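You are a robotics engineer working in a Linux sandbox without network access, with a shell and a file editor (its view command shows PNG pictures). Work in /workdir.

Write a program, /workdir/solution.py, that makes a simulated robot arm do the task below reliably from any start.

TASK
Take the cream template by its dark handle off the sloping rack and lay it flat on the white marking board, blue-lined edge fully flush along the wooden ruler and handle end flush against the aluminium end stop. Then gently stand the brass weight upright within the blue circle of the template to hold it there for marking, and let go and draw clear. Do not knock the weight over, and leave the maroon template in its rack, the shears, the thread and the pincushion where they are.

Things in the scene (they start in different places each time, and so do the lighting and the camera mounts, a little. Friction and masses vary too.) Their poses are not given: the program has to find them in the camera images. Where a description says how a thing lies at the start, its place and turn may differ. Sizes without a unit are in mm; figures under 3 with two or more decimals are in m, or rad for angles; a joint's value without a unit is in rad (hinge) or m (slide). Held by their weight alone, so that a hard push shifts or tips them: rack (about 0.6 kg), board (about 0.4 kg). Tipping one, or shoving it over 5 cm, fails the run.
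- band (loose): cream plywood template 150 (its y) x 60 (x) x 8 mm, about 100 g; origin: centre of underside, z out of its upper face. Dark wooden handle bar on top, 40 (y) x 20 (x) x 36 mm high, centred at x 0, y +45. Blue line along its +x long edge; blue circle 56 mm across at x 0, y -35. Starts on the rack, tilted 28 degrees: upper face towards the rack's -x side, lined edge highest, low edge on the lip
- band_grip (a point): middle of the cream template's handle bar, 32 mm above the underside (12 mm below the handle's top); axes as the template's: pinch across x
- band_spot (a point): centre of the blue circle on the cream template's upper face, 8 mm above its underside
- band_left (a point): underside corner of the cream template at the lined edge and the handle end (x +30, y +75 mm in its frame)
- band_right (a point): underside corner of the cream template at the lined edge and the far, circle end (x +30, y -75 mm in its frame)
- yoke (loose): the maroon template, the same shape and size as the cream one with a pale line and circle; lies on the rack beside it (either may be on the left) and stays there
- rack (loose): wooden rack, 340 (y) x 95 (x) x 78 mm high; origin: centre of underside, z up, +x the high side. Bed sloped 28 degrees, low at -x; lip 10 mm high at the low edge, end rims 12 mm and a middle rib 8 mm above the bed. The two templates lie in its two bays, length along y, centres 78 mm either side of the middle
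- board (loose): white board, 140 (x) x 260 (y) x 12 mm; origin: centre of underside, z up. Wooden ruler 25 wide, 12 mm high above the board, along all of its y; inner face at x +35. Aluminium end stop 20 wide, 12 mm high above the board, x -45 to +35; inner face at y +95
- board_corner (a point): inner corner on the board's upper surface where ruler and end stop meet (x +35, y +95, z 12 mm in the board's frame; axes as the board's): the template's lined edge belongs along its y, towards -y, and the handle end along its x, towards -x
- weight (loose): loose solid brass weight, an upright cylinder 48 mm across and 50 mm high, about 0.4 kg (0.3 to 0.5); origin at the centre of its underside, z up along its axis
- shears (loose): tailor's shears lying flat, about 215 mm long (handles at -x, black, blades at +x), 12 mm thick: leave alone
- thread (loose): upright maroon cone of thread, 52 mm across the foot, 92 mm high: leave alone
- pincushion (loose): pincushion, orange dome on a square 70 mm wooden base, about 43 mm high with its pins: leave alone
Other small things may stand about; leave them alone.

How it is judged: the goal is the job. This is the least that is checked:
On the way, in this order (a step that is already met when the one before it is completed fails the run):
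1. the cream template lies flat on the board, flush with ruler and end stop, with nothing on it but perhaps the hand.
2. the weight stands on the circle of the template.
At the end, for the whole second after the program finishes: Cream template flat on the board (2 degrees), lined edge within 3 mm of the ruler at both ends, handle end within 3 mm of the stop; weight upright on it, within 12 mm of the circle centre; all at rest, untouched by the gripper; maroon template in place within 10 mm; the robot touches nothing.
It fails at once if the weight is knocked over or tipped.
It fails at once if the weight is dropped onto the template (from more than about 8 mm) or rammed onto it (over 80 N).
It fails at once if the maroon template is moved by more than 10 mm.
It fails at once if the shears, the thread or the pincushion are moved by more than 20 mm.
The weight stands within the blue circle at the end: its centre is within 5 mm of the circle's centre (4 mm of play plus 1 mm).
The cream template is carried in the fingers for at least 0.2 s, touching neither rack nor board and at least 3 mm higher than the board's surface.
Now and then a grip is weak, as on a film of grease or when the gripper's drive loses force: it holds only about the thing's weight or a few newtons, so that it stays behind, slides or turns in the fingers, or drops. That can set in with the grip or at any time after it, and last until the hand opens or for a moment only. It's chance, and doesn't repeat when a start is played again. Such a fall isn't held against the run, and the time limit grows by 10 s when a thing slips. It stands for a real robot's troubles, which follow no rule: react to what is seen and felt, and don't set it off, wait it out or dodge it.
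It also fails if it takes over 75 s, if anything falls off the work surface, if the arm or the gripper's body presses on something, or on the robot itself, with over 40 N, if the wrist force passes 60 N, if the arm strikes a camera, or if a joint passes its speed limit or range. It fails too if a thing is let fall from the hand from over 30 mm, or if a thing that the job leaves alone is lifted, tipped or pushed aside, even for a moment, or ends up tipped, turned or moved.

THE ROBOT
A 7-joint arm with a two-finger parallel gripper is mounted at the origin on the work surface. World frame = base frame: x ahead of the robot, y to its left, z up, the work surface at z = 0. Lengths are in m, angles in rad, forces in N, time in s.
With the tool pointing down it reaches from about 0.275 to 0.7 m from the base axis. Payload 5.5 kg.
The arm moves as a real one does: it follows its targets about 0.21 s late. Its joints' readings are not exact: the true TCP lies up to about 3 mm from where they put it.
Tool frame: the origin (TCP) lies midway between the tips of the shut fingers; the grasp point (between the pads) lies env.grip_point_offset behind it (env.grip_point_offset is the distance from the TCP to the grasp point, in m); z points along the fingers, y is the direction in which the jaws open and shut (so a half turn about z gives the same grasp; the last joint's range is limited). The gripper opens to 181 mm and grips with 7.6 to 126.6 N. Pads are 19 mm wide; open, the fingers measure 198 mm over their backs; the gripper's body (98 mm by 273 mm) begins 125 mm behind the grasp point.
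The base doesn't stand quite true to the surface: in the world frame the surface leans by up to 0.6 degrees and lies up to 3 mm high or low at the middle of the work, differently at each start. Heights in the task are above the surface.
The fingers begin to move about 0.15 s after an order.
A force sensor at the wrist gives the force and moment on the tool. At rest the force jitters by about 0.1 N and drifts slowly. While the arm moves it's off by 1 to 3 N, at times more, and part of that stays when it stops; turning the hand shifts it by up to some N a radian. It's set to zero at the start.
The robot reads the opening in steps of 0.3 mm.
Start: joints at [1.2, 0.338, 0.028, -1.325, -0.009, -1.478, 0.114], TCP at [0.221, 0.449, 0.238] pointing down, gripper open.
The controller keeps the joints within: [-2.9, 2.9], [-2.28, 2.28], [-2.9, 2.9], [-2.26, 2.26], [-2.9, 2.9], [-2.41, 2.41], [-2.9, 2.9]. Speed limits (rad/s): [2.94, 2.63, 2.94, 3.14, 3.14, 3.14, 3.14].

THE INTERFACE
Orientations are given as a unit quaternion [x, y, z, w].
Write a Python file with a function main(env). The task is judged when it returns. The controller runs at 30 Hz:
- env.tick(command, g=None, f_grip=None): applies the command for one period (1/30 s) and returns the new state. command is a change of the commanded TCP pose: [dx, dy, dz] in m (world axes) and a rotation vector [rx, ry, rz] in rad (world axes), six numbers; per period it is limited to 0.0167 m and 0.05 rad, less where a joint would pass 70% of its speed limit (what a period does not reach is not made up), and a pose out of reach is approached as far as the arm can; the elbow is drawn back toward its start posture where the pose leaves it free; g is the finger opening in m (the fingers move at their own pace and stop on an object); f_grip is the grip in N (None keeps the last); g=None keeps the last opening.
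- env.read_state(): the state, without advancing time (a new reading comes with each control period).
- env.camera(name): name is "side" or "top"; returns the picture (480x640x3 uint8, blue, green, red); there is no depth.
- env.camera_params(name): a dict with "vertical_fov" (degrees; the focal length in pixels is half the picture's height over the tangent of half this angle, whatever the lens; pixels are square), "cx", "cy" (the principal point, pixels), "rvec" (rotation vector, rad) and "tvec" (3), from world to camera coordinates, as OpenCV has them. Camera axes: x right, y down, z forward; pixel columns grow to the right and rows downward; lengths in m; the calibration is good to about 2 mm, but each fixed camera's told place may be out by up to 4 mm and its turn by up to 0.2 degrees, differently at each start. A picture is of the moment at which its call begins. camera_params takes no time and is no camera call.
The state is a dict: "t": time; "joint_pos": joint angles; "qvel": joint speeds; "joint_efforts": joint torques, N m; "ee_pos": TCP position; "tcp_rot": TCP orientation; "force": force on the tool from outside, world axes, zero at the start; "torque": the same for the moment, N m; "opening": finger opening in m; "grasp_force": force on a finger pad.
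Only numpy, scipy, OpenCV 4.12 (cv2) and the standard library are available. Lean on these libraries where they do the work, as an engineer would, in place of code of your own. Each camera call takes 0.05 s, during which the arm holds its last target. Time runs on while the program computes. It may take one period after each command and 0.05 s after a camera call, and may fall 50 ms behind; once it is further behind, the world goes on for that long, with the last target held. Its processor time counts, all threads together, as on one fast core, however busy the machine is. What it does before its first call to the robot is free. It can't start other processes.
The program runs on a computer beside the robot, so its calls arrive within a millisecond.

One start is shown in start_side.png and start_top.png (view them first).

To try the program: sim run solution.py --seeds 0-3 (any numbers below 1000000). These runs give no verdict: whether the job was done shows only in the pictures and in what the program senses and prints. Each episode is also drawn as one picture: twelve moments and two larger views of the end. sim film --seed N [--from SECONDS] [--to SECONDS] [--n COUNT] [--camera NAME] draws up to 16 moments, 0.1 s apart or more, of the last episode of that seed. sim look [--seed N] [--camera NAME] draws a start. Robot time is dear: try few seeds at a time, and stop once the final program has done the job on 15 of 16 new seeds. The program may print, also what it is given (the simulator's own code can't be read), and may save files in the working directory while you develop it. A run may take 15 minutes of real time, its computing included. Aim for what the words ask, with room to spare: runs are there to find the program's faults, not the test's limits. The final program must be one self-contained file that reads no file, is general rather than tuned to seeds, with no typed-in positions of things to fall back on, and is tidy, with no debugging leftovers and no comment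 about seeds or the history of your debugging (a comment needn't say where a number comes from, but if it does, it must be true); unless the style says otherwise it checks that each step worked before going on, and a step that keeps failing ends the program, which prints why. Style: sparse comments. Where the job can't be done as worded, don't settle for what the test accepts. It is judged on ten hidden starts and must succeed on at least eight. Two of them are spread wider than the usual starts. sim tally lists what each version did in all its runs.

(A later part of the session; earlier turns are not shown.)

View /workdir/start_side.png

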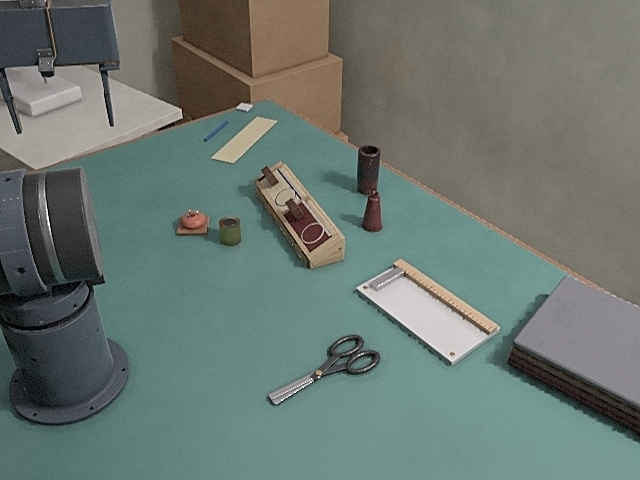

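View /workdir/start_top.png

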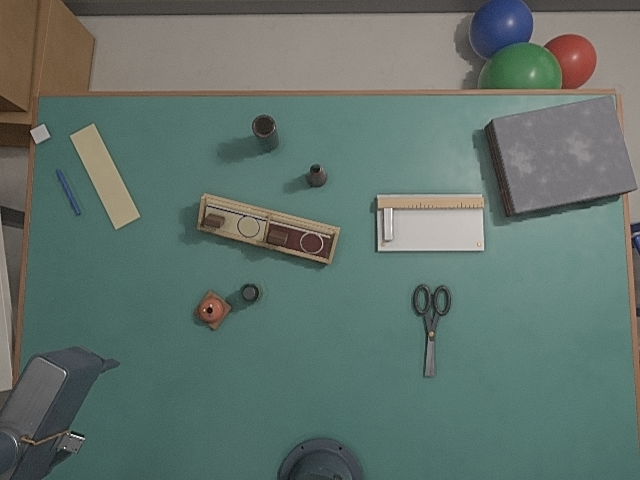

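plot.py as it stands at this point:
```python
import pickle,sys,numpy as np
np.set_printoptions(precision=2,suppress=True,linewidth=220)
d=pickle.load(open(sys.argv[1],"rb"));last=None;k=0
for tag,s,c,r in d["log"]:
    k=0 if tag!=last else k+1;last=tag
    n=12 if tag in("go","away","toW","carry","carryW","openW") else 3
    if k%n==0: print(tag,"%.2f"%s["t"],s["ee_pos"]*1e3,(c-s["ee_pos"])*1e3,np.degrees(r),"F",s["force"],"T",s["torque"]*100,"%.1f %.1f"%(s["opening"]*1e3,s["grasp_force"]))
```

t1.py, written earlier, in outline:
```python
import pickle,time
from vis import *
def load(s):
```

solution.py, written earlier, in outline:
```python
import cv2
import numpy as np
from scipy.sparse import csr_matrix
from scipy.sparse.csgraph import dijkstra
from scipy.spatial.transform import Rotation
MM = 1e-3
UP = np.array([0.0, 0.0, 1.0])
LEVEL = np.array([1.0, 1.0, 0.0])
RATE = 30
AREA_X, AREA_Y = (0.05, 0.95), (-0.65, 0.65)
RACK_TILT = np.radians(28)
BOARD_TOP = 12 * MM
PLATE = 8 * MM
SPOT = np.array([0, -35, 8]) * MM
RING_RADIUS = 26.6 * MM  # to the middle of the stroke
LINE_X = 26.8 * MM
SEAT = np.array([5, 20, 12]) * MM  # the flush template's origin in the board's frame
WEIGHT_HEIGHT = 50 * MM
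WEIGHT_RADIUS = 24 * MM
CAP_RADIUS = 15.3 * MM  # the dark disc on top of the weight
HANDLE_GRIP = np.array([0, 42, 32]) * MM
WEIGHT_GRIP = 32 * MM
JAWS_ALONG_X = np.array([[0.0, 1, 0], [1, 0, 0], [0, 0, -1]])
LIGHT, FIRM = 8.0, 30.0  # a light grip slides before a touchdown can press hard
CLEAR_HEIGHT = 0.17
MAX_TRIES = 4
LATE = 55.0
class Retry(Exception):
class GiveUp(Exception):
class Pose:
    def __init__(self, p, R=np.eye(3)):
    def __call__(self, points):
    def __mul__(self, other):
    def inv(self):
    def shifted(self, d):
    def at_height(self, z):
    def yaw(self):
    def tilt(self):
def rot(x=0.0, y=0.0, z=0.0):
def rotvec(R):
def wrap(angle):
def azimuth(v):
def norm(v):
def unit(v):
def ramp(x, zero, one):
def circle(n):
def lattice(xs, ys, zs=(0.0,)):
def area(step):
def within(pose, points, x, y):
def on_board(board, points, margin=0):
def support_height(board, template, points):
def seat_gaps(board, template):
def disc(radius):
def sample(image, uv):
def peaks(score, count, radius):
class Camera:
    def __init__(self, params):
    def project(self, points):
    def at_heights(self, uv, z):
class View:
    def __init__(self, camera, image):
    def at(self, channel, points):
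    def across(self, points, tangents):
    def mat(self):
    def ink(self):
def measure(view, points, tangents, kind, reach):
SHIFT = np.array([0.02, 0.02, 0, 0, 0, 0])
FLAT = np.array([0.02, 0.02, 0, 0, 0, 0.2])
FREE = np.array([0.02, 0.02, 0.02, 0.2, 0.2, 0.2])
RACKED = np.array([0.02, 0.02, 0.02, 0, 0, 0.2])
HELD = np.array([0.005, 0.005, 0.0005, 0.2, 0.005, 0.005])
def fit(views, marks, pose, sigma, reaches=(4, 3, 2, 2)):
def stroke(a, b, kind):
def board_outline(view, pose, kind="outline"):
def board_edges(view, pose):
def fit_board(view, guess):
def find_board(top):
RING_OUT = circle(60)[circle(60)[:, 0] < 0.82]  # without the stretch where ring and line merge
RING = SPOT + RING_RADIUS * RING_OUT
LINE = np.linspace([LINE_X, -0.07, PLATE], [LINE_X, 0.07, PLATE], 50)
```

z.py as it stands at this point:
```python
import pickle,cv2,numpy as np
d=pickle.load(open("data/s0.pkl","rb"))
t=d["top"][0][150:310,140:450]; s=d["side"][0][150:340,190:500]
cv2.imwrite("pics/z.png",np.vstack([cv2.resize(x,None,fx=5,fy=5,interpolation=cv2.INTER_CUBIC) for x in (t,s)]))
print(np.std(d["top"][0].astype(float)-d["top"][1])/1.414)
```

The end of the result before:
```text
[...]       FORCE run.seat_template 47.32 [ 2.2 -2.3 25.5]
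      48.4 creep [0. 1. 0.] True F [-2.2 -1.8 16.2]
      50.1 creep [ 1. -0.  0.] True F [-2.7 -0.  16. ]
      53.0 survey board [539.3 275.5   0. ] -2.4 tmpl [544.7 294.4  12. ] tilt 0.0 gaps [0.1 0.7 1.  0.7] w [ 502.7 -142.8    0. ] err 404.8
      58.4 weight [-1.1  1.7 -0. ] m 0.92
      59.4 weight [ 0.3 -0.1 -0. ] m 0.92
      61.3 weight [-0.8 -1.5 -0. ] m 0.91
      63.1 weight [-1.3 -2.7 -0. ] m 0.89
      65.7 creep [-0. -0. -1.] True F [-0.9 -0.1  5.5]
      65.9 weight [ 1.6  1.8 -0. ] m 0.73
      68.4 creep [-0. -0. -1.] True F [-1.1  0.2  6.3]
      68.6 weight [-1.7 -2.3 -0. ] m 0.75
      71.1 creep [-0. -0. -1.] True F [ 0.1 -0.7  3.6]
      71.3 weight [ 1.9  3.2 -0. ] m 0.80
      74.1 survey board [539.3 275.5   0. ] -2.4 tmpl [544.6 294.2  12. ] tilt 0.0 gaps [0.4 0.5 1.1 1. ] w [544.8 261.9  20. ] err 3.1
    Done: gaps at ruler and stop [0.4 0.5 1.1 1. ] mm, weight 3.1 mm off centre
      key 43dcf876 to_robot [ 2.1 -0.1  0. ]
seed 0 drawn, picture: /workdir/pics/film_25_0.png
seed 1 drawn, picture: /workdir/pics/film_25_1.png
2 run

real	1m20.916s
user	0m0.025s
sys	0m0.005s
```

```bash
cd /workdir; cat > plot.py <<'E'
import pickle,sys,numpy as np
np.set_printoptions(precision=1,suppress=True,linewidth=220)
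d=pickle.load(open(f"data/run_{sys.argv[1]}.pkl","rb"));t0,t1=map(float,sys.argv[2:4]);n=int(sys.argv[4])
for k,(tag,s,c,r) in enumerate(d["log"]):
    if k%n==0 and t0<s["t"]<t1: print("%-24s%.2f"%(tag[-24:],s["t"]),s["ee_pos"]*1e3,(c-s["ee_pos"])*1e3,"F",s["force"],"T",s["torque"]*100,"%.1f %.1f"%(s["opening"]*1e3,s["grasp_force"]))
E
python3 plot.py aeab2762 4 7.5 3; python3 plot.py aeab2762 12 19.3 3;  python3 plot.py 43dcf876 12.8 17.8 3; python3 plot.py 43dcf876 63 72 4
cat > show.py <<'E'
import pickle,sys
from solution import *
from t1 import crop
d=pickle.load(open(f"data/run_{sys.argv[1]}.pkl","rb"));t0,t1=map(float,sys.argv[2:4]);out=[];last=None
for n,tag,st,im,cen in d["pics"]:
    c=Camera(d["cams"][n=="side"]);c.centre=cen
    p=st["ee_pos"]
    if tag=="survey": p=last if last is not None else np.array([.55,0,0])
    else: last=p*[1,1,0]+[0,0,.03]
    if t0<=st["t"]<=t1:
        x=crop(c,im,p-[0,.02,0],p[None],56,4);cv2.putText(x,"%s %.1f"%(tag,st["t"]),(5,20),0,.6,(0,255,255),2);out.append(x)
out=out[:16]
while len(out)%4: out.append(out[0]*0)
cv2.imwrite("pics/z.png",np.vstack([np.hstack(out[i:i+4]) for i in range(0,len(out),4)]))
E
python3 show.py aeab2762 5 60
```

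View /workdir/pics/z.png

```text
reach.move              4.06 [547.6 303.6 146.5] [ 0.5 -1.6 -0.2] F [ 0.6 -4.   0.6] T [-31.1  75.4  -8.4] 54.1 0.0
reach.move              4.16 [548.1 303.1 146.8] [ 1.2 -0.8 -2.9] F [ 0.7 -5.   0.3] T [-32.9  73.8  -9.6] 54.1 0.0
reach.move              4.26 [549.2 303.1 145.8] [ 3.1  0.1 -7.7] F [ 0.8 -4.9  0.6] T [-34.8  76.5 -10. ] 54.1 0.0
reach.move              4.36 [551.6 304.3 143.9] [  5.4   0.2 -15. ] F [ 0.1 -4.5  0.2] T [-33.7  75.7 -10. ] 54.1 0.0
reach.move              4.46 [555.6 305.7 138.4] [  6.8   0.2 -19.8] F [ 1.4 -3.7  0.4] T [-33.2  71.1 -10.4] 54.1 0.0
reach.move              4.56 [559.9 306.4 127.9] [  7.7   1.  -19.7] F [ 1.3 -2.9 -0.4] T [-33.2  74.5 -10.1] 54.1 0.0
reach.move              4.66 [564.7 306.8 116. ] [  8.3   2.1 -18.2] F [ 1.3 -5.3 -0.2] T [-33.8  75.4 -10.3] 54.1 0.0
reach.move              4.76 [570.  307.6 105.1] [  8.3   2.7 -17.6] F [ 0.3 -5.2  0.6] T [-33.4  74.2 -10.4] 54.1 0.0
reach.move              4.86 [575.3 308.8  94.9] [  8.1   2.9 -17.4] F [ 1.5 -5.2  0.2] T [-33.1  73.4  -9.5] 54.1 0.0
reach.move              4.96 [579.9 309.7  84.6] [  7.   3. -14.] F [ 1.1 -4.3  0.7] T [-31.8  73.4 -10.1] 54.1 0.0
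reach.move              5.06 [583.1 310.3  75.3] [ 5.6  2.9 -8.1] F [ 0.9 -5.1 -0.8] T [-32.6  74.2 -10.3] 54.1 0.0
settle.wait             5.16 [585.2 310.6  69.1] [ 3.7  2.6 -2.4] F [-0.2 -5.  -1.5] T [-33.7  74.8 -10.6] 54.1 0.0
settle.wait             5.26 [586.4 311.4  66.8] [2.5 1.8 0. ] F [ 0.9 -4.8  0.2] T [-33.4  73.3 -11.3] 54.1 0.0
settle.wait             5.36 [587.  312.4  66.5] [1.9 0.8 0.3] F [ 0.7 -4.2  0.6] T [-32.6  72.9  -9.9] 54.1 0.0
pinch.jaws              5.46 [587.6 313.   66.5] [1.3 0.2 0.3] F [ 0.5 -4.6  0.5] T [-33.2  72.1 -10.5] 54.1 0.0
pinch.jaws              5.56 [588.1 313.3  66.5] [ 0.8 -0.1  0.3] F [ 0.8 -4.4  0.6] T [-33.   73.2 -10.2] 54.1 0.0
pinch.jaws              5.66 [588.6 313.4  66.4] [ 0.3 -0.2  0.4] F [ 0.8 -4.3  0.4] T [-32.9  73.9 -10.3] 50.7 0.0
pinch.jaws              5.76 [588.9 313.6  66.3] [-0.  -0.3  0.4] F [ 0.8 -4.6  0.4] T [-32.9  73.9 -10.2] 45.2 0.0
pinch.jaws              5.86 [589.3 313.7  66.3] [-0.4 -0.5  0.5] F [ 0.8 -4.4  0.2] T [-33.5  73.9  -9.8] 39.4 0.0
pinch.jaws              5.96 [589.6 313.9  66.2] [-0.7 -0.7  0.5] F [ 0.9 -4.3  0. ] T [-33.8  74.8 -10.3] 34.0 0.0
pinch.jaws              6.06 [589.9 314.3  66.8] [-1.  -1.1 -0. ] F [ 0.6 -4.3 -0.6] T [-35.5  88.5 -10.3] 28.2 0.2
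jaws.wait               6.16 [590.4 314.8  67.8] [-1.5 -1.6 -1.1] F [ 0.3 -4.1 -0.1] T [-33.8  86.7  -8.8] 22.4 0.2
jaws.wait               6.26 [590.1 314.6  68. ] [-1.2 -1.4 -1.2] F [ 0.  -3.7 -0.4] T [-13.1  90.8   5.2] 20.4 7.7
jaws.wait               6.36 [589.5 314.2  67.6] [-0.6 -1.  -0.8] F [ 0.3 -3.  -0.6] T [-6.1 94.3  9.7] 20.4 7.7
take_template.move      6.46 [589.3 313.9  67.4] [-0.4 -0.7 -0.6] F [ 0.2 -2.5 -0.4] T [ 8.9 92.4 21.2] 20.1 29.3
take_template.move      6.56 [589.1 313.9  67.4] [-1.1 -0.9  1.6] F [ 0.4 -2.9 -0.5] T [ 5.  82.8 20.3] 20.1 29.2
take_template.move      6.66 [589.3 313.8  68.7] [-3.3 -1.3  5.9] F [ 0.9 -2.6 -1.8] T [  9.  117.6  15.6] 20.1 29.4
take_template.move      6.76 [588.7 313.5  72.1] [-6.1 -2.  11.4] F [ 1.1 -3.1 -1.3] T [ 7.8 95.2 18.1] 20.1 29.3
take_template.move      6.86 [584.6 313.8  77.5] [-4.9 -3.1 13.7] F [ 1.1 -4.3 -0.7] T [-30.7  96.4  -6.8] 20.1 29.4
take_template.move      6.96 [582.2 313.1  86.2] [-4.1 -2.9  9.5] F [ 0.1 -4.6 -0.2] T [-32.9  89.7  -9.6] 20.1 29.4
take_template.wait      7.06 [580.6 312.   93.5] [-3.  -1.9  3.3] F [ 0.3 -4.7  0.3] T [-35.1  86.9 -10.9] 20.1 29.4
take_template.wait      7.16 [579.2 311.7  96.7] [-1.6 -1.6  0.1] F [ 0.9 -3.5  0.5] T [-32.6  87.9 -10. ] 20.1 29.4
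take_template.wait      7.26 [578.4 310.8  97. ] [-0.8 -0.7 -0.2] F [ 0.8 -4.  -1.1] T [-34.7  89.  -10.7] 20.1 29.4
seat_template.move      7.41 [578.2 309.5  97. ] [-0.6  0.7  0.3] F [ 0.8 -4.1 -0.9] T [-33.3  89.  -10.2] 20.1 29.4
settle.wait             12.06 [ 642.3 -118.9   50.8] [ 0.4  2.  -2.3] F [ 0.4 -4.2 -1.8] T [-12.8  -0.5  -4. ] 20.1 29.3
seat_template.settle    12.16 [ 642.3 -118.8   49.9] [ 0.3  2.  -1.4] F [ 0.5 -4.4 -1.4] T [-13.3  -0.7  -3.9] 20.1 29.3
seat_template.move      12.31 [ 641.8 -118.7   49.1] [ 0.9  1.8 -0.8] F [ 0.3 -4.4 -1.1] T [-12.9  -0.6  -3.8] 20.1 7.9
seat_template.move      12.41 [ 641.5 -118.6   48.5] [ 0.8  1.7 -1.7] F [-0.2 -4.7 -0.9] T [-21.2   0.9  -3.5] 20.1 7.9
seat_template.move      12.51 [ 641.5 -118.    47. ] [ 0.4  0.9 -3. ] F [ 0.2 -4.1 -1. ] T [-18.6  -0.9  -4.3] 20.1 7.9
seat_template.move      12.61 [ 641.5 -115.9   44. ] [-0.2 -1.3 -2.9] F [-0.  -3.8 -0.8] T [-15.9  -1.4  -4.2] 20.1 7.9
seat_template.move      12.71 [ 641.1 -113.7   40.7] [-0.  -3.6 -1.2] F [ 0.3 -4.5 -1. ] T [-1.8 -2.  -3.6] 20.1 7.9
seat_template.wait      12.81 [ 640.  -114.9   38.7] [ 1.  -2.4  0.7] F [ 0.2 -3.9 -1.2] T [-6.   0.2 -3.2] 20.1 7.9
creep.wait              12.91 [ 639.5 -116.3   37.7] [ 1.5 -1.   1.6] F [ 0.4 -4.7 -1.3] T [-7.4 -0.3 -4.3] 20.1 7.9
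g.creep                 13.01 [ 639.6 -117.1   37.6] [ 1.4 -0.2  1.6] F [ 0.6 -5.1 -1.1] T [-7.5 -0.8 -4.3] 20.1 7.9
g.creep                 13.11 [ 639.9 -117.8   38.4] [1.1 0.5 0.3] F [ 0.6 -4.2 -1. ] T [-6.  -1.6 -4.2] 20.1 7.9
g.creep                 13.21 [ 640.1 -118.3   38.8] [ 0.9  1.1 -0.7] F [ 0.6 -4.6 -0.8] T [-5.3 -0.4 -4.1] 20.1 7.9
g.creep                 13.31 [ 640.  -118.8   38.8] [ 1.   1.5 -1.1] F [ 0.5 -4.6 -1.1] T [-5.7  0.2 -3.8] 20.1 7.9
g.creep                 13.41 [ 639.9 -119.1   38.4] [ 1.2  1.9 -1.2] F [ 0.2 -4.9 -1. ] T [-9.6  2.5 -4.7] 20.1 7.9
g.creep                 13.51 [ 640.2 -118.    37.9] [ 0.9  0.8 -1.2] F [ 0.  -4.  -1.1] T [-5.5  1.  -4.5] 20.1 7.9
g.creep                 13.61 [ 640.5 -117.    37.3] [ 0.5 -0.2 -1.1] F [ 0.3 -4.2 -1.2] T [-3.4 -0.7 -4.3] 20.1 7.9
g.creep                 13.71 [ 640.5 -117.3   36.9] [ 0.5  0.  -1.2] F [ 0.2 -4.6 -1.1] T [-5.6  0.6 -4.5] 20.1 7.9
g.creep                 13.81 [ 640.5 -117.8   36.5] [ 0.5  0.5 -1.3] F [ 0.1 -4.7 -0.9] T [-6.2 -0.3 -4. ] 20.1 7.9
g.creep                 13.91 [ 640.6 -118.    36.1] [ 0.5  0.7 -1.4] F [ 0.2 -4.6 -0.8] T [-5.7  0.2 -4.3] 20.1 7.9
g.creep                 14.01 [ 640.6 -118.    35.7] [ 0.4  0.7 -1.5] F [ 0.1 -4.4 -0.7] T [-4.9  0.3 -3.8] 20.1 7.9
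g.creep                 14.11 [ 640.7 -117.9   35.3] [ 0.3  0.7 -1.6] F [ 0.3 -4.3 -0.8] T [-5.3  0.8 -4.1] 20.1 7.9
g.creep                 14.21 [ 640.8 -117.9   35. ] [ 0.3  0.6 -1.8] F [ 0.4 -4.4 -0.8] T [-5.1  0.5 -4.8] 20.1 7.9
g.creep                 14.31 [ 640.8 -117.9   34.6] [ 0.2  0.6 -2. ] F [ 0.2 -4.3 -0.8] T [-5.   0.9 -4.3] 20.1 7.9
g.creep                 14.41 [ 640.9 -117.9   34.3] [ 0.1  0.6 -2.1] F [ 0.4 -4.5 -0.9] T [-5.5  0.5 -3.9] 20.1 7.9
g.creep                 14.51 [ 641.  -117.9   34. ] [ 0.   0.6 -2.3] F [ 0.3 -4.4 -0.6] T [-5.   0.2 -4.1] 20.1 7.9
g.creep                 14.61 [ 641.1 -117.9   33.7] [-0.1  0.6 -2.5] F [ 0.3 -4.7 -0.9] T [-6.1  0.8 -4.5] 20.1 7.9
g.creep                 14.71 [ 641.1 -118.    33.1] [-0.1  0.7 -2.4] F [ 0.7 -5.3  2.7] T [-19.4 -15.   -8.6] 20.1 7.9
touch_down.wait         14.81 [ 641.  -118.2   32.2] [0.  1.  0.6] F [ 0.1 -3.1 15.5] T [ 5.  15.6 -5.1] 20.1 8.0
touch_down.wait         14.91 [ 641.  -118.2   32.1] [0.  1.  0.7] F [-3.2 -3.6 16.6] T [-1.6 97.4 -9.7] 20.1 8.0
seat_template.move      15.06 [ 641.1 -118.2   32. ] [-0.1  0.9  0.9] F [-4.8 -3.2 17.3] T [  1.2 143.  -13.3] 20.1 8.0
seat_template.move      15.16 [ 641.2 -118.3   32. ] [-0.2  0.6  1.5] F [-4.5 -3.2 16.3] T [  5.5 131.5 -13.4] 20.1 8.0
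seat_template.move      15.26 [ 641.2 -118.3   32. ] [-0.2  0.3  2.1] F [-4.7 -2.7 16.4] T [ 19.8 135.  -12. ] 20.1 8.0
seat_template.move      15.36 [ 641.3 -118.3   31.9] [-0.3  0.1  2.6] F [-3.7 -2.2 16.1] T [ 41.  112.1 -10.8] 20.1 8.0
seat_template.move      15.46 [ 641.3 -118.3   31.9] [-0.4  0.1  2.7] F [-3.7 -0.8 20. ] T [ 67.  116.3 -11.1] 19.7 30.0
seat_template.move      15.56 [ 641.4 -118.4   31.9] [-1.2  0.7  2.6] F [-4.1 -1.  22.2] T [ 70.1 122.7 -18.6] 19.7 30.0
seat_template.move      15.66 [ 641.  -118.5   31.9] [-2.3  1.8  2.5] F [ 6.6 -4.3 21.4] T [ -10.1 -143.9   -8.9] 19.7 30.0
seat_template.move      15.76 [ 639.7 -118.5   31.9] [-3.2  3.2  2.4] F [ 5.9 -5.9 25.2] T [ -67.2 -134.1  -15.5] 19.7 30.0
seat_template.move      15.86 [ 637.8 -118.1   31.9] [-3.4  4.2  2.3] F [ 5.3 -7.7 22.8] T [-120.4 -135.8  -11.8] 19.7 30.0
seat_template.move      15.96 [ 635.6 -117.1   31.9] [-2.5  4.   2.2] F [ 4.6 -8.2 20.1] T [-136.2 -124.1  -10.7] 19.7 30.0
seat_template.wait      16.06 [ 633.8 -116.    31.9] [-1.2  3.2  2.2] F [ 4.4 -9.  19.2] T [-135.9 -111.7  -11. ] 19.7 30.0
seat_template.wait      16.16 [ 632.8 -115.3   31.9] [-0.1  2.5  2.2] F [ 3.5 -8.5 18.9] T [-132.4 -104.9  -12.5] 19.7 30.0
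seat_template.wait      16.26 [ 632.4 -115.1   31.9] [0.3 2.3 2.2] F [ 3.3 -7.7 21.4] T [-110.3  -95.2  -17. ] 19.7 30.0
creep.wait              16.36 [ 632.2 -115.1   31.9] [0.4 2.2 2.2] F [ 2.4 -6.8 24.3] T [-87.3 -73.3 -20.6] 19.7 30.0
g.creep                 16.46 [ 632.2 -115.1   31.9] [0.5 2.2 2.2] F [ 1.5 -6.3 25.8] T [-76.3 -53.9 -22.5] 19.7 30.0
g.creep                 16.56 [ 632.2 -115.    31.9] [0.4 2.7 2.2] F [ 0.6 -5.9 26.5] T [-67.5 -29.2 -23.7] 19.7 30.0
g.creep                 16.66 [ 632.2 -115.1   31.9] [0.4 3.2 2.2] F [ 0.5 -5.8 26.7] T [-66.2 -24.4 -23.9] 19.7 30.0
g.creep                 16.76 [ 632.2 -115.    31.9] [0.3 3.7 2.2] F [ 0.5 -5.7 26.7] T [-65.9 -24.1 -24.5] 19.7 30.0
g.creep                 16.86 [ 632.2 -115.1   31.9] [0.3 4.2 2.2] F [ 0.5 -5.8 26.7] T [-66.3 -24.6 -24.2] 19.7 30.0
g.creep                 16.96 [ 632.2 -115.    31.9] [0.2 4.7 2.2] F [ 0.5 -5.8 26.7] T [-66.6 -24.8 -24.5] 19.7 30.0
g.creep                 17.06 [ 632.2 -115.    31.9] [0.2 5.1 2.2] F [  0.2 -11.7  30.7] T [-226.1  -11.2  -22.6] 19.7 30.0
seat_template.wait      17.16 [ 632.2 -114.6   31.9] [0.2 4.9 2.2] F [  0.7 -12.2  28.3] T [-251.   -30.1  -13.6] 19.7 30.0
seat_template.wait      17.26 [ 632.2 -114.2   31.9] [0.1 4.5 2.2] F [  0.1 -12.6  28.7] T [-254.2  -11.7  -15.2] 19.7 30.0
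creep.wait              17.36 [ 632.3 -113.8   31.9] [0.1 4.2 2.2] F [ -0.2 -12.8  28.9] T [-254.5   -6.2  -15.7] 19.7 30.0
g.creep                 17.46 [ 632.3 -113.8   31.9] [0.4 4.2 2.2] F [  0.7 -10.   23.5] T [-174.4  -27.4  -15.6] 19.7 30.0
g.creep                 17.56 [ 632.3 -113.7   31.9] [0.9 4.1 2.2] F [  1.  -10.4  19.7] T [-179.9  -38.2  -12.1] 19.7 30.0
g.creep                 17.66 [ 632.3 -113.6   31.9] [1.4 4.  2.2] F [  0.3 -10.3  20. ] T [-182.   -18.8  -12.6] 19.7 30.0
g.creep                 17.76 [ 632.3 -113.5   31.9] [1.9 4.  2.2] F [  0.  -10.5  20.1] T [-181.4  -13.8  -13.3] 19.7 30.0
g.creep                 17.86 [ 632.3 -113.4   31.9] [2.4 3.9 2.2] F [  0.1 -10.3  20.1] T [-181.9  -11.7  -13.1] 19.7 30.0
g.creep                 17.96 [ 632.3 -113.3   31.9] [2.8 3.9 2.2] F [  0.  -10.3  20.4] T [-182.9  -10.9  -12.8] 19.7 30.0
g.creep                 18.06 [ 632.4 -113.2   31.9] [3.3 3.8 2.2] F [-1.6 -9.2 16.8] T [-140.3   33.2  -13.9] 19.7 30.0
g.creep                 18.16 [ 632.7 -112.9   31.9] [3.5 3.6 2.2] F [-1.9 -8.2 11.9] T [-112.    47.2  -23.2] 19.7 30.0
seat_template.wait      18.26 [ 632.8 -112.9   31.9] [3.9 3.6 2.2] F [-4.5 -6.5 14.4] T [-66.2 116.7 -30.7] 19.7 30.0
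seat_template.wait      18.36 [ 633.3 -112.8   31.9] [3.3 3.5 2.1] F [-3.3 -5.4 13.9] T [-36.7  86.8 -30.9] 19.7 30.0
release.jaws            18.46 [ 633.6 -112.7   31.9] [3.1 3.4 2.1] F [-3.8 -6.2 14.5] T [-57.2  94.  -33.5] 19.7 30.0
release.jaws            18.56 [ 633.8 -112.6   31.9] [2.9 3.3 2.1] F [-3.5 -6.4 14.1] T [-62.9  84.6 -32.5] 19.7 30.0
jaws.wait               18.66 [ 633.8 -112.4   31.8] [2.8 3.1 2.3] F [ 1.1 -4.5  0.1] T [-11.1  -3.5  -4.1] 20.4 0.0
jaws.wait               18.76 [ 634.1 -110.9   31.4] [2.6 1.7 2.6] F [ 0.5 -4.2  0.2] T [-6.6  0.7 -4.6] 22.8 0.0
jaws.wait               18.86 [ 635.  -110.3   32.3] [1.6 1.  1.7] F [ 0.9 -3.7 -0.1] T [-10.2  -1.9  -4.2] 23.8 0.0
release.wait            18.96 [ 635.5 -110.3   33.2] [1.2 1.1 0.9] F [ 0.7 -4.5 -0.1] T [-12.8   3.4  -4.7] 24.1 0.1
release.wait            19.06 [ 635.7 -110.1   33.5] [1.  0.8 0.5] F [ 0.8 -4.7  0.1] T [-10.9  -1.9  -4.5] 24.8 0.0
release.wait            19.16 [ 635.9 -109.8   33.8] [0.7 0.5 0.3] F [ 0.7 -4.5  0.2] T [-10.1  -0.9  -4. ] 40.5 0.0
withdraw.move           19.26 [ 636.  -109.7   33.9] [0.7 0.5 1.1] F [ 0.7 -4.3 -0.1] T [-10.1  -1.   -4.3] 47.3 0.0
g.creep                 12.87 [538.2 328.1  37.3] [ 0.  -0.8 -0.6] F [ 0.6  0.6 -1.1] T [ 4.3  2.5 -0.5] 20.1 8.0
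g.creep                 12.97 [538.2 328.1  36.8] [ 0.  -0.8 -0.6] F [ 0.5  0.7 -0.8] T [ 3.5  2.1 -0.1] 20.1 8.0
g.creep                 13.07 [538.2 328.2  36.3] [ 0.1 -0.9 -0.6] F [ 0.5  0.6 -0.8] T [3.9 2.1 0.2] 20.1 8.0
g.creep                 13.17 [538.1 328.2  35.8] [ 0.1 -1.  -0.5] F [ 0.4  0.9 -0.6] T [ 4.4  3.1 -0.5] 20.1 8.0
g.creep                 13.27 [538.3 328.   35.3] [-0.1 -0.7 -0.6] F [0.8 1.3 0.1] T [ 2.5  5.3 -1.6] 20.1 8.0
seat_template.touch_down13.37 [538.5 327.9  35.1] [-0.3 -0.7 -0.8] F [-0.4  1.8  6.6] T [24.6 54.7 -0.8] 20.1 8.1
touch_down.wait         13.47 [538.7 327.9  34.9] [-0.4 -0.7  0.2] F [-0.1  1.7  6.8] T [28.7 42.8 -1. ] 20.1 8.1
seat_template.move      13.62 [538.7 327.9  34.9] [-0.4 -0.7  0.3] F [0.  1.2 7.2] T [14.6 40.1 -1.1] 20.1 8.1
seat_template.move      13.72 [538.7 327.9  34.9] [-0.3 -0.5  0.9] F [-0.1  0.9  7.3] T [ 9.7 38.9 -0.6] 20.1 8.1
seat_template.move      13.82 [538.7 327.9  34.9] [-0.3 -0.2  1.6] F [0.  2.1 6.8] T [44.  46.  -3.1] 20.1 8.1
seat_template.move      13.92 [538.9 327.8  34.6] [-0.2  0.1  2.7] F [-1.4  2.8 17. ] T [57.6 62.9 -1.7] 20.1 8.0
seat_template.move      14.02 [538.9 327.7  34.4] [-0.2  0.2  3. ] F [-3.8  3.3 33.1] T [ 76.8 151.1  -1.6] 20.1 30.0
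seat_template.move      14.12 [538.9 327.7  34.4] [0.2 0.6 3. ] F [-5.4  3.6 37.9] T [ 83.7 195.5  -0.5] 20.1 30.0
seat_template.move      14.22 [538.9 327.7  34.4] [1.3 1.8 2.9] F [-6.8  4.9 37.8] T [118.2 234.7   0.1] 20.1 30.0
seat_template.move      14.32 [538.9 327.7  34.4] [3.  3.6 2.7] F [-9.5  4.8 38.9] T [117.4 307.   -3. ] 20.1 30.0
seat_template.move      14.42 [539.6 328.   34.5] [3.8 4.9 2.5] F [-2.2 -1.  10.8] T [-31.4  95.6  -2.7] 20.1 30.0
seat_template.move      14.52 [540.8 329.4  34.5] [3.5 4.4 2.4] F [-1.3 -1.5 11.8] T [-68.7  71.8   2.6] 20.1 30.0
seat_template.wait      14.62 [542.  330.8  34.5] [2.5 3.2 2.5] F [-1.4 -2.3 19.3] T [-90.5 101.2  -0.5] 20.1 30.1
seat_template.wait      14.72 [542.7 331.6  34.5] [1.8 2.4 2.5] F [-1.4 -2.9 19.7] T [-93.8  97.8  -1.6] 20.1 30.1
seat_template.wait      14.82 [542.9 332.   34.5] [1.6 2.1 2.5] F [-1.1 -2.9 17.8] T [-91.3  87.6   0.5] 20.1 30.1
creep.wait              14.92 [543.  332.1  34.5] [1.5 1.9 2.4] F [-0.9 -2.6 17. ] T [-91.   81.9   1.6] 20.1 30.1
g.creep                 15.02 [543.  332.1  34.5] [1.5 2.  2.4] F [-0.8 -2.9 16.9] T [-90.1  80.6   1. ] 20.1 30.1
g.creep                 15.12 [543.  332.2  34.5] [1.5 2.5 2.4] F [-1.  -2.7 16.2] T [-89.3  78.5   1.9] 20.1 30.1
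g.creep                 15.22 [543.1 332.4  34.5] [1.4 2.8 2.4] F [-1.1 -2.8 16.2] T [-91.6  82.6   2. ] 20.1 30.1
g.creep                 15.32 [543.3 332.6  34.5] [1.3 3.1 2.4] F [-1.  -2.6 16.4] T [-92.8  85.8   1.2] 20.1 30.1
g.creep                 15.42 [543.4 332.8  34.5] [1.2 3.4 2.4] F [-0.9 -3.  16.9] T [-91.9  87.    1.4] 20.1 30.1
g.creep                 15.52 [543.6 333.1  34.5] [1.  3.6 2.4] F [-1.  -2.7 16.8] T [-91.7  87.1   1.1] 20.1 30.1
g.creep                 15.62 [543.8 333.3  34.5] [0.9 3.9 2.4] F [-1.2 -2.9 16.7] T [-90.8  88.4   1. ] 20.1 30.1
g.creep                 15.72 [543.9 333.4  34.5] [0.8 4.2 2.5] F [-1.6 -3.4 17.2] T [-106.9  100.3    3.6] 20.1 30.1
g.creep                 15.82 [544.1 333.7  34.5] [0.6 4.5 2.4] F [-1.4 -3.2 16.5] T [-99.9  93.    3.2] 20.1 30.1
g.creep                 15.92 [544.3 334.   34.5] [0.4 4.7 2.4] F [-1.3 -3.1 16.8] T [-101.    91.9    3.1] 20.1 30.1
g.creep                 16.02 [544.5 334.2  34.5] [0.2 5.  2.5] F [-1.5 -3.3 16.9] T [-102.7   92.2    3.4] 20.1 30.1
g.creep                 16.12 [544.7 334.4  34.5] [0.1 5.3 2.5] F [-1.6 -3.5 16.7] T [-102.9   91.3    3.4] 20.1 30.1
g.creep                 16.22 [544.8 334.7  34.5] [-0.1  5.5  2.5] F [-1.6 -3.5 16.8] T [-102.4   90.5    3.4] 20.1 30.1
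g.creep                 16.32 [545.  334.9  34.5] [-0.3  5.8  2.5] F [-1.3 -3.1 17. ] T [-102.6   90.9    3.9] 20.1 30.1
g.creep                 16.42 [545.2 335.2  34.5] [-0.4  6.   2.5] F [-1.5 -3.3 16.8] T [-102.4   90.1    3.2] 20.1 30.1
g.creep                 16.52 [545.4 335.4  34.5] [-0.6  6.3  2.5] F [-1.6 -3.4 16.8] T [-102.6   90.4    3.1] 20.1 30.1
g.creep                 16.62 [545.6 335.7  34.5] [-0.7  6.5  2.4] F [-0.8 -3.6 16.9] T [-107.8   77.3    3.2] 20.1 30.1
seat_template.wait      16.72 [545.7 336.2  34.5] [-0.9  6.3  2.4] F [-0.2 -3.6 16. ] T [-114.2   51.1    5.7] 20.1 30.1
seat_template.wait      16.82 [545.8 336.6  34.5] [-1.   5.9  2.4] F [ 0.  -3.9 16.4] T [-122.2   45.     5.9] 20.1 30.1
creep.wait              16.92 [545.8 336.7  34.5] [-1.   5.8  2.4] F [ 0.3 -4.1 16.5] T [-123.7   44.5    6.9] 20.1 30.1
g.creep                 17.02 [545.8 336.8  34.5] [-0.9  5.7  2.4] F [ 0.2 -4.  16.1] T [-123.2   42.9    7.1] 20.1 30.0
g.creep                 17.12 [545.9 336.8  34.5] [-0.4  5.7  2.4] F [ 0.  -3.9 15.4] T [-117.5   46.7    6.5] 20.1 30.0
g.creep                 17.22 [546.  337.1  34.5] [0.  5.3 2.4] F [-0.4 -3.5 15.5] T [-111.1   57.7    5.8] 20.1 30.1
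g.creep                 17.32 [546.1 337.5  34.5] [0.4 5.  2.4] F [-0.6 -3.5 16.1] T [-106.6   70.9    3.5] 20.1 30.1
g.creep                 17.42 [546.3 337.9  34.5] [0.6 4.6 2.4] F [-1.  -3.3 16.3] T [-101.    78.     3.1] 20.1 30.1
g.creep                 17.52 [546.6 338.3  34.5] [0.9 4.1 2.4] F [-0.8 -3.  16.4] T [-97.4  82.6   2.3] 20.1 30.1
g.creep                 17.62 [546.8 338.6  34.5] [1.2 3.8 2.5] F [-1.9 -4.  16.9] T [-125.9  106.7    0.9] 20.1 30.1
g.creep                 17.72 [546.8 338.6  34.4] [1.7 3.8 2.5] F [-3.  -5.  18.9] T [-152.7  140.3   -2.3] 20.1 30.1
settle.wait             63.12 [544.9 258.5  50.5] [ 1.5 -0.5  0.7] F [ 0.1 -0.4 -3.6] T [-0.3 -0.7  0.3] 47.6 30.0
move_weight.move        63.31 [546.5 258.5  51.5] [ 0.2  0.1 -1.1] F [ 0.4 -0.3 -4. ] T [ 1.  -0.3  0.1] 47.6 30.0
move_weight.move        63.44 [546.7 258.3  51. ] [ 0.6  1.5 -1.9] F [-0.1 -0.2 -4.3] T [ 2.4  0.1 -0.7] 47.6 30.0
move_weight.wait        63.58 [546.5 257.3  49.3] [ 1.3  3.4 -1.2] F [-0.1 -0.3 -4. ] T [ 2.5  0.2 -0. ] 47.6 30.0
move_weight.wait        63.71 [547.6 257.7  48.1] [0.1 3.  0.1] F [ 0.2  0.  -3.7] T [ 0.2 -2.   0. ] 47.6 30.0
creep.wait              63.84 [548.  259.   47.9] [-0.2  1.7  0.3] F [ 0.   0.5 -3.9] T [ 3.4  0.3 -0.1] 47.9 10.0
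g.creep                 63.98 [548.1 260.   47.9] [-0.3  0.7 -0.1] F [-0.3 -0.  -3.9] T [2.7 3.  0.3] 47.9 10.0
g.creep                 64.11 [548.3 260.9  47.9] [-0.6 -0.1 -0.7] F [-0.   0.4 -3.8] T [ 1.9  1.5 -0.3] 47.9 10.0
g.creep                 64.24 [548.7 261.6  47.7] [-0.9 -0.9 -1.2] F [-0.  -0.2 -3.7] T [ 1.9  1.9 -0.3] 47.9 10.0
g.creep                 64.38 [549.  261.8  47. ] [-1.2 -1.1 -1.1] F [-0.4 -0.  -3.9] T [1.8 2.3 0.2] 47.9 10.0
g.creep                 64.51 [549.4 262.   46.5] [-1.7 -1.3 -1.4] F [-0.  -0.4 -3.5] T [ 1.1  2.  -0.1] 47.9 10.0
g.creep                 64.64 [549.9 262.3  46.2] [-2.2 -1.6 -1.7] F [ 0.2 -0.3 -3.6] T [ 2.2  2.5 -0. ] 47.9 10.0
g.creep                 64.78 [550.3 262.5  45.8] [-2.5 -1.8 -2. ] F [ 0.3 -0.3 -3.3] T [ 4.  -2.3  0.2] 47.9 10.0
g.creep                 64.91 [548.9 261.7  44.3] [-1.2 -1.  -1.1] F [ 0.1 -0.1 -3.6] T [ 0.5  3.9 -0.1] 47.9 10.0
g.creep                 65.04 [548.4 261.4  43.3] [-0.7 -0.7 -0.8] F [-0.  -0.1 -3.7] T [1.8 1.7 0.3] 47.9 10.0
g.creep                 65.17 [548.2 261.3  42.5] [-0.5 -0.6 -0.7] F [ 0.2  0.1 -3.6] T [2.6 1.9 0.3] 47.9 10.0
g.creep                 65.31 [548.1 261.2  41.8] [-0.4 -0.5 -0.6] F [ 0.2  0.3 -3.8] T [ 1.8  2.1 -0.1] 47.9 10.0
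g.creep                 65.44 [548.  261.2  41.1] [-0.3 -0.5 -0.6] F [ 0.2  0.  -3.9] T [1.9 2.2 0.2] 47.9 10.0
g.creep                 65.58 [548.  261.2  40.4] [-0.3 -0.5 -0.6] F [ 0.   0.1 -3.9] T [2.8 1.3 0.3] 47.9 10.0
g.creep                 65.71 [548.  261.1  39.8] [-0.3 -0.4 -0.6] F [-0.9 -0.1  5.5] T [ 1.2 44.   1. ] 47.9 10.0
touch_down.wait         65.84 [548.1 261.2  39.8] [-0.3 -0.5  0. ] F [-2.7 -0.9  8.2] T [-13.9  90.1   2.8] 47.9 10.0
move_weight.move        66.03 [548.1 261.2  39.8] [-0.4 -0.6  0.7] F [-2.5 -0.9  8.3] T [-13.9  90.4   3.1] 47.9 10.0
move_weight.move        66.16 [548.1 261.2  39.8] [-1.  -1.1  4. ] F [-2.6 -0.8  8.2] T [-13.8  90.    3.6] 47.9 10.0
move_weight.move        66.29 [547.9 261.   39.7] [-1.3 -1.5  7.4] F [1.9 1.2 5.9] T [ 33.4 -44.7  -2.3] 47.9 10.0
move_weight.wait        66.42 [546.7 261.3  40.9] [-0.2 -1.9  6.8] F [ 0.3  0.2 -3.9] T [0.  7.3 0.7] 47.9 10.0
move_weight.set_down    66.56 [546.4 261.9  44.5] [ 0.  -2.4  3.2] F [ 0.1 -0.2 -3.2] T [ 2.8  3.6 -0.2] 47.9 10.0
g.creep                 66.69 [546.5 262.1  46.5] [-0.  -2.7  1.3] F [-0.2 -0.1 -3.9] T [2.3 3.  1. ] 47.9 10.0
g.creep                 66.83 [546.6 261.2  46.9] [-0.2 -1.7  0.2] F [-0.5  0.1 -4.2] T [1.8 4.  0.5] 47.9 10.0
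g.creep                 66.96 [546.7 260.2  46.9] [-0.2 -0.8 -0.4] F [-0.3 -0.4 -4.1] T [ 2.2  1.  -0.3] 47.9 10.0
g.creep                 67.09 [546.1 259.4  46.4] [ 0.3  0.  -0.7] F [-0.1 -0.4 -3.6] T [-2.1  2.2  0.3] 47.9 10.0
g.creep                 67.22 [546.  259.   46.3] [ 0.5  0.4 -1.2] F [ 0.  -0.1 -3.8] T [3.4 2.7 0.6] 47.9 10.0
g.creep                 67.36 [546.2 259.   46.1] [ 0.3  0.4 -1.6] F [-0.  -0.2 -4. ] T [3.5 1.8 0. ] 47.9 10.0
g.creep                 67.49 [546.9 259.4  45.9] [-0.5 -0.  -2.1] F [ 0.1 -0.1 -3.9] T [2.4 3.6 0. ] 47.9 10.0
g.creep                 67.62 [547.3 259.7  45.6] [-0.9 -0.3 -2.5] F [-0.7  0.2 -4.3] T [ 3.7  4.4 -0.3] 47.9 10.0
g.creep                 67.76 [547.3 260.   44.7] [-0.8 -0.6 -2.3] F [-0.3  0.1 -3.6] T [3.6 4.3 0.1] 47.9 10.0
g.creep                 67.89 [546.9 259.8  42.9] [-0.4 -0.4 -1.2] F [ 0.1 -0.1 -3.6] T [2.1 3.9 0.3] 47.9 10.0
g.creep                 68.03 [546.7 259.7  41.8] [-0.3 -0.3 -0.7] F [-0.   0.1 -3.9] T [ 3.   3.5 -0.4] 47.9 10.0
g.creep                 68.16 [546.8 259.7  41.1] [-0.3 -0.3 -0.6] F [ 0.3 -0.1 -3.6] T [ 3.1  3.1 -0.1] 47.9 10.0
g.creep                 68.29 [546.8 259.7  40.4] [-0.4 -0.3 -0.6] F [ 0.4 -0.3 -4.2] T [2.8 3.3 0.3] 47.9 10.0
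g.creep                 68.42 [546.9 259.6  39.8] [-0.4 -0.2 -0.7] F [-1.1  0.2  6.3] T [10.7 59.8  0.8] 47.9 10.0
touch_down.wait         68.56 [547.  259.6  39.8] [-0.5 -0.2  0. ] F [-2.8  0.1  8.8] T [ 15.7 108.1   1.5] 47.9 10.1
move_weight.move        68.74 [547.  259.6  39.8] [-0.3 -0.   0.7] F [-2.7  0.1  8.8] T [ 14.5 107.2   1.3] 47.9 10.1
move_weight.move        68.88 [547.  259.7  39.8] [0.6 1.  4. ] F [-1.9 -1.7  9.2] T [-34.7  74.8   3.9] 47.9 10.0
move_weight.move        69.01 [546.8 260.   39.9] [1.7 1.7 7.3] F [ 2.4 -1.6  5.6] T [-34.7 -45.4   0.7] 47.9 10.0
move_weight.wait        69.14 [544.6 259.5  40.3] [4.1 2.4 7.5] F [-0.9 -0.3 -4.4] T [ 0.4 14.6 -1.1] 47.9 10.0
move_weight.set_down    69.28 [546.2 260.5  42.5] [2.4 1.5 5.3] F [-0.4 -0.3 -4.2] T [ 6.3  1.1 -0.4] 47.9 10.0
g.creep                 69.41 [547.6 261.1  44.8] [1.  0.9 3. ] F [-0.3 -0.2 -3.9] T [3.8 3.6 0.2] 47.9 10.0
g.creep                 69.54 [548.6 261.5  46.5] [0.1 0.5 0.7] F [-0.3  0.4 -3.8] T [3.9 3.2 0.1] 47.9 10.0
g.creep                 69.67 [548.7 261.5  46.7] [-0.1  0.4 -0.2] F [-0.2  0.  -3.9] T [ 4.2  3.9 -0.2] 47.9 10.0
g.creep                 69.81 [548.7 261.5  46.7] [-0.1  0.4 -0.9] F [-0.2 -0.1 -4.1] T [ 3.1  5.3 -0.2] 47.9 10.0
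g.creep                 69.94 [548.7 261.6  46.7] [-0.1  0.4 -1.6] F [-0.3 -0.1 -4. ] T [ 3.4  4.9 -0. ] 47.9 10.0
g.creep                 70.08 [549.3 262.   46.7] [-0.7 -0.  -2.3] F [ 0.1 -0.4 -4.1] T [ 3.1  3.3 -0.5] 47.9 10.0
g.creep                 70.21 [550.4 262.7  46.8] [-1.8 -0.8 -2.9] F [ 0.   0.1 -4.1] T [ 2.   5.5 -0.2] 47.9 10.0
g.creep                 70.34 [551.2 263.3  46.8] [-2.6 -1.4 -3.6] F [-0.5 -0.4 -4. ] T [ 2.1  6.3 -0.1] 47.9 10.0
g.creep                 70.47 [551.7 263.7  46.1] [-3.  -1.7 -3.7] F [ 0.1  0.3 -3.9] T [2.4 6.  0.3] 47.9 10.0
g.creep                 70.61 [550.5 263.1  43.9] [-1.8 -1.2 -2.1] F [ 0.2 -0.5 -3.9] T [ 2.   7.1 -0.2] 47.9 10.0
g.creep                 70.74 [549.4 262.6  42.1] [-0.8 -0.6 -1. ] F [ 0.3 -0.  -4.4] T [ 2.7  6.2 -0.2] 47.9 10.0
g.creep                 70.88 [549.2 262.5  41.3] [-0.6 -0.6 -0.8] F [ 0.2 -0.1 -4.3] T [ 2.7  5.6 -0.3] 47.9 10.0
g.creep                 71.01 [549.1 262.5  40.5] [-0.4 -0.6 -0.7] F [-0.2  0.  -4. ] T [2.8 5.1 0.1] 47.9 10.0
set_down.touch_down     71.14 [549.1 262.6  39.9] [-0.4 -0.6 -0.8] F [-0.8 -1.1  7.1] T [-14.7  44.7   1.7] 47.9 10.0
touch_down.wait         71.28 [549.1 262.6  39.9] [-0.4 -0.7  0.1] F [-1.3 -1.2  8.2] T [-23.6  60.7   2.2] 47.9 10.0
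release.jaws            71.46 [549.1 262.6  39.9] [-0.5 -0.7  0.1] F [-1.2 -1.2  8.1] T [-23.3  60.    1.7] 47.9 10.0
jaws.wait               71.59 [549.1 262.6  39.9] [-0.4 -0.7  0.1] F [ 0.1 -0.1  0. ] T [-0.9  4.3 -0.1] 49.3 0.0
jaws.wait               71.72 [549.1 262.6  39.9] [-0.4 -0.7  0.1] F [ 0.4 -0.1  0.3] T [ 0.8  3.1 -0.8] 51.7 0.0
release.wait            71.86 [549.1 262.6  39.9] [-0.4 -0.7  0.1] F [ 0.4 -0.1  0.3] T [ 1.4  3.3 -0.5] 52.0 0.0
release.wait            71.99 [549.1 262.6  39.9] [-0.4 -0.7  0.1] F [ 0.3 -0.   0.4] T [ 1.4  3.  -0.1] 56.8 0.0
```

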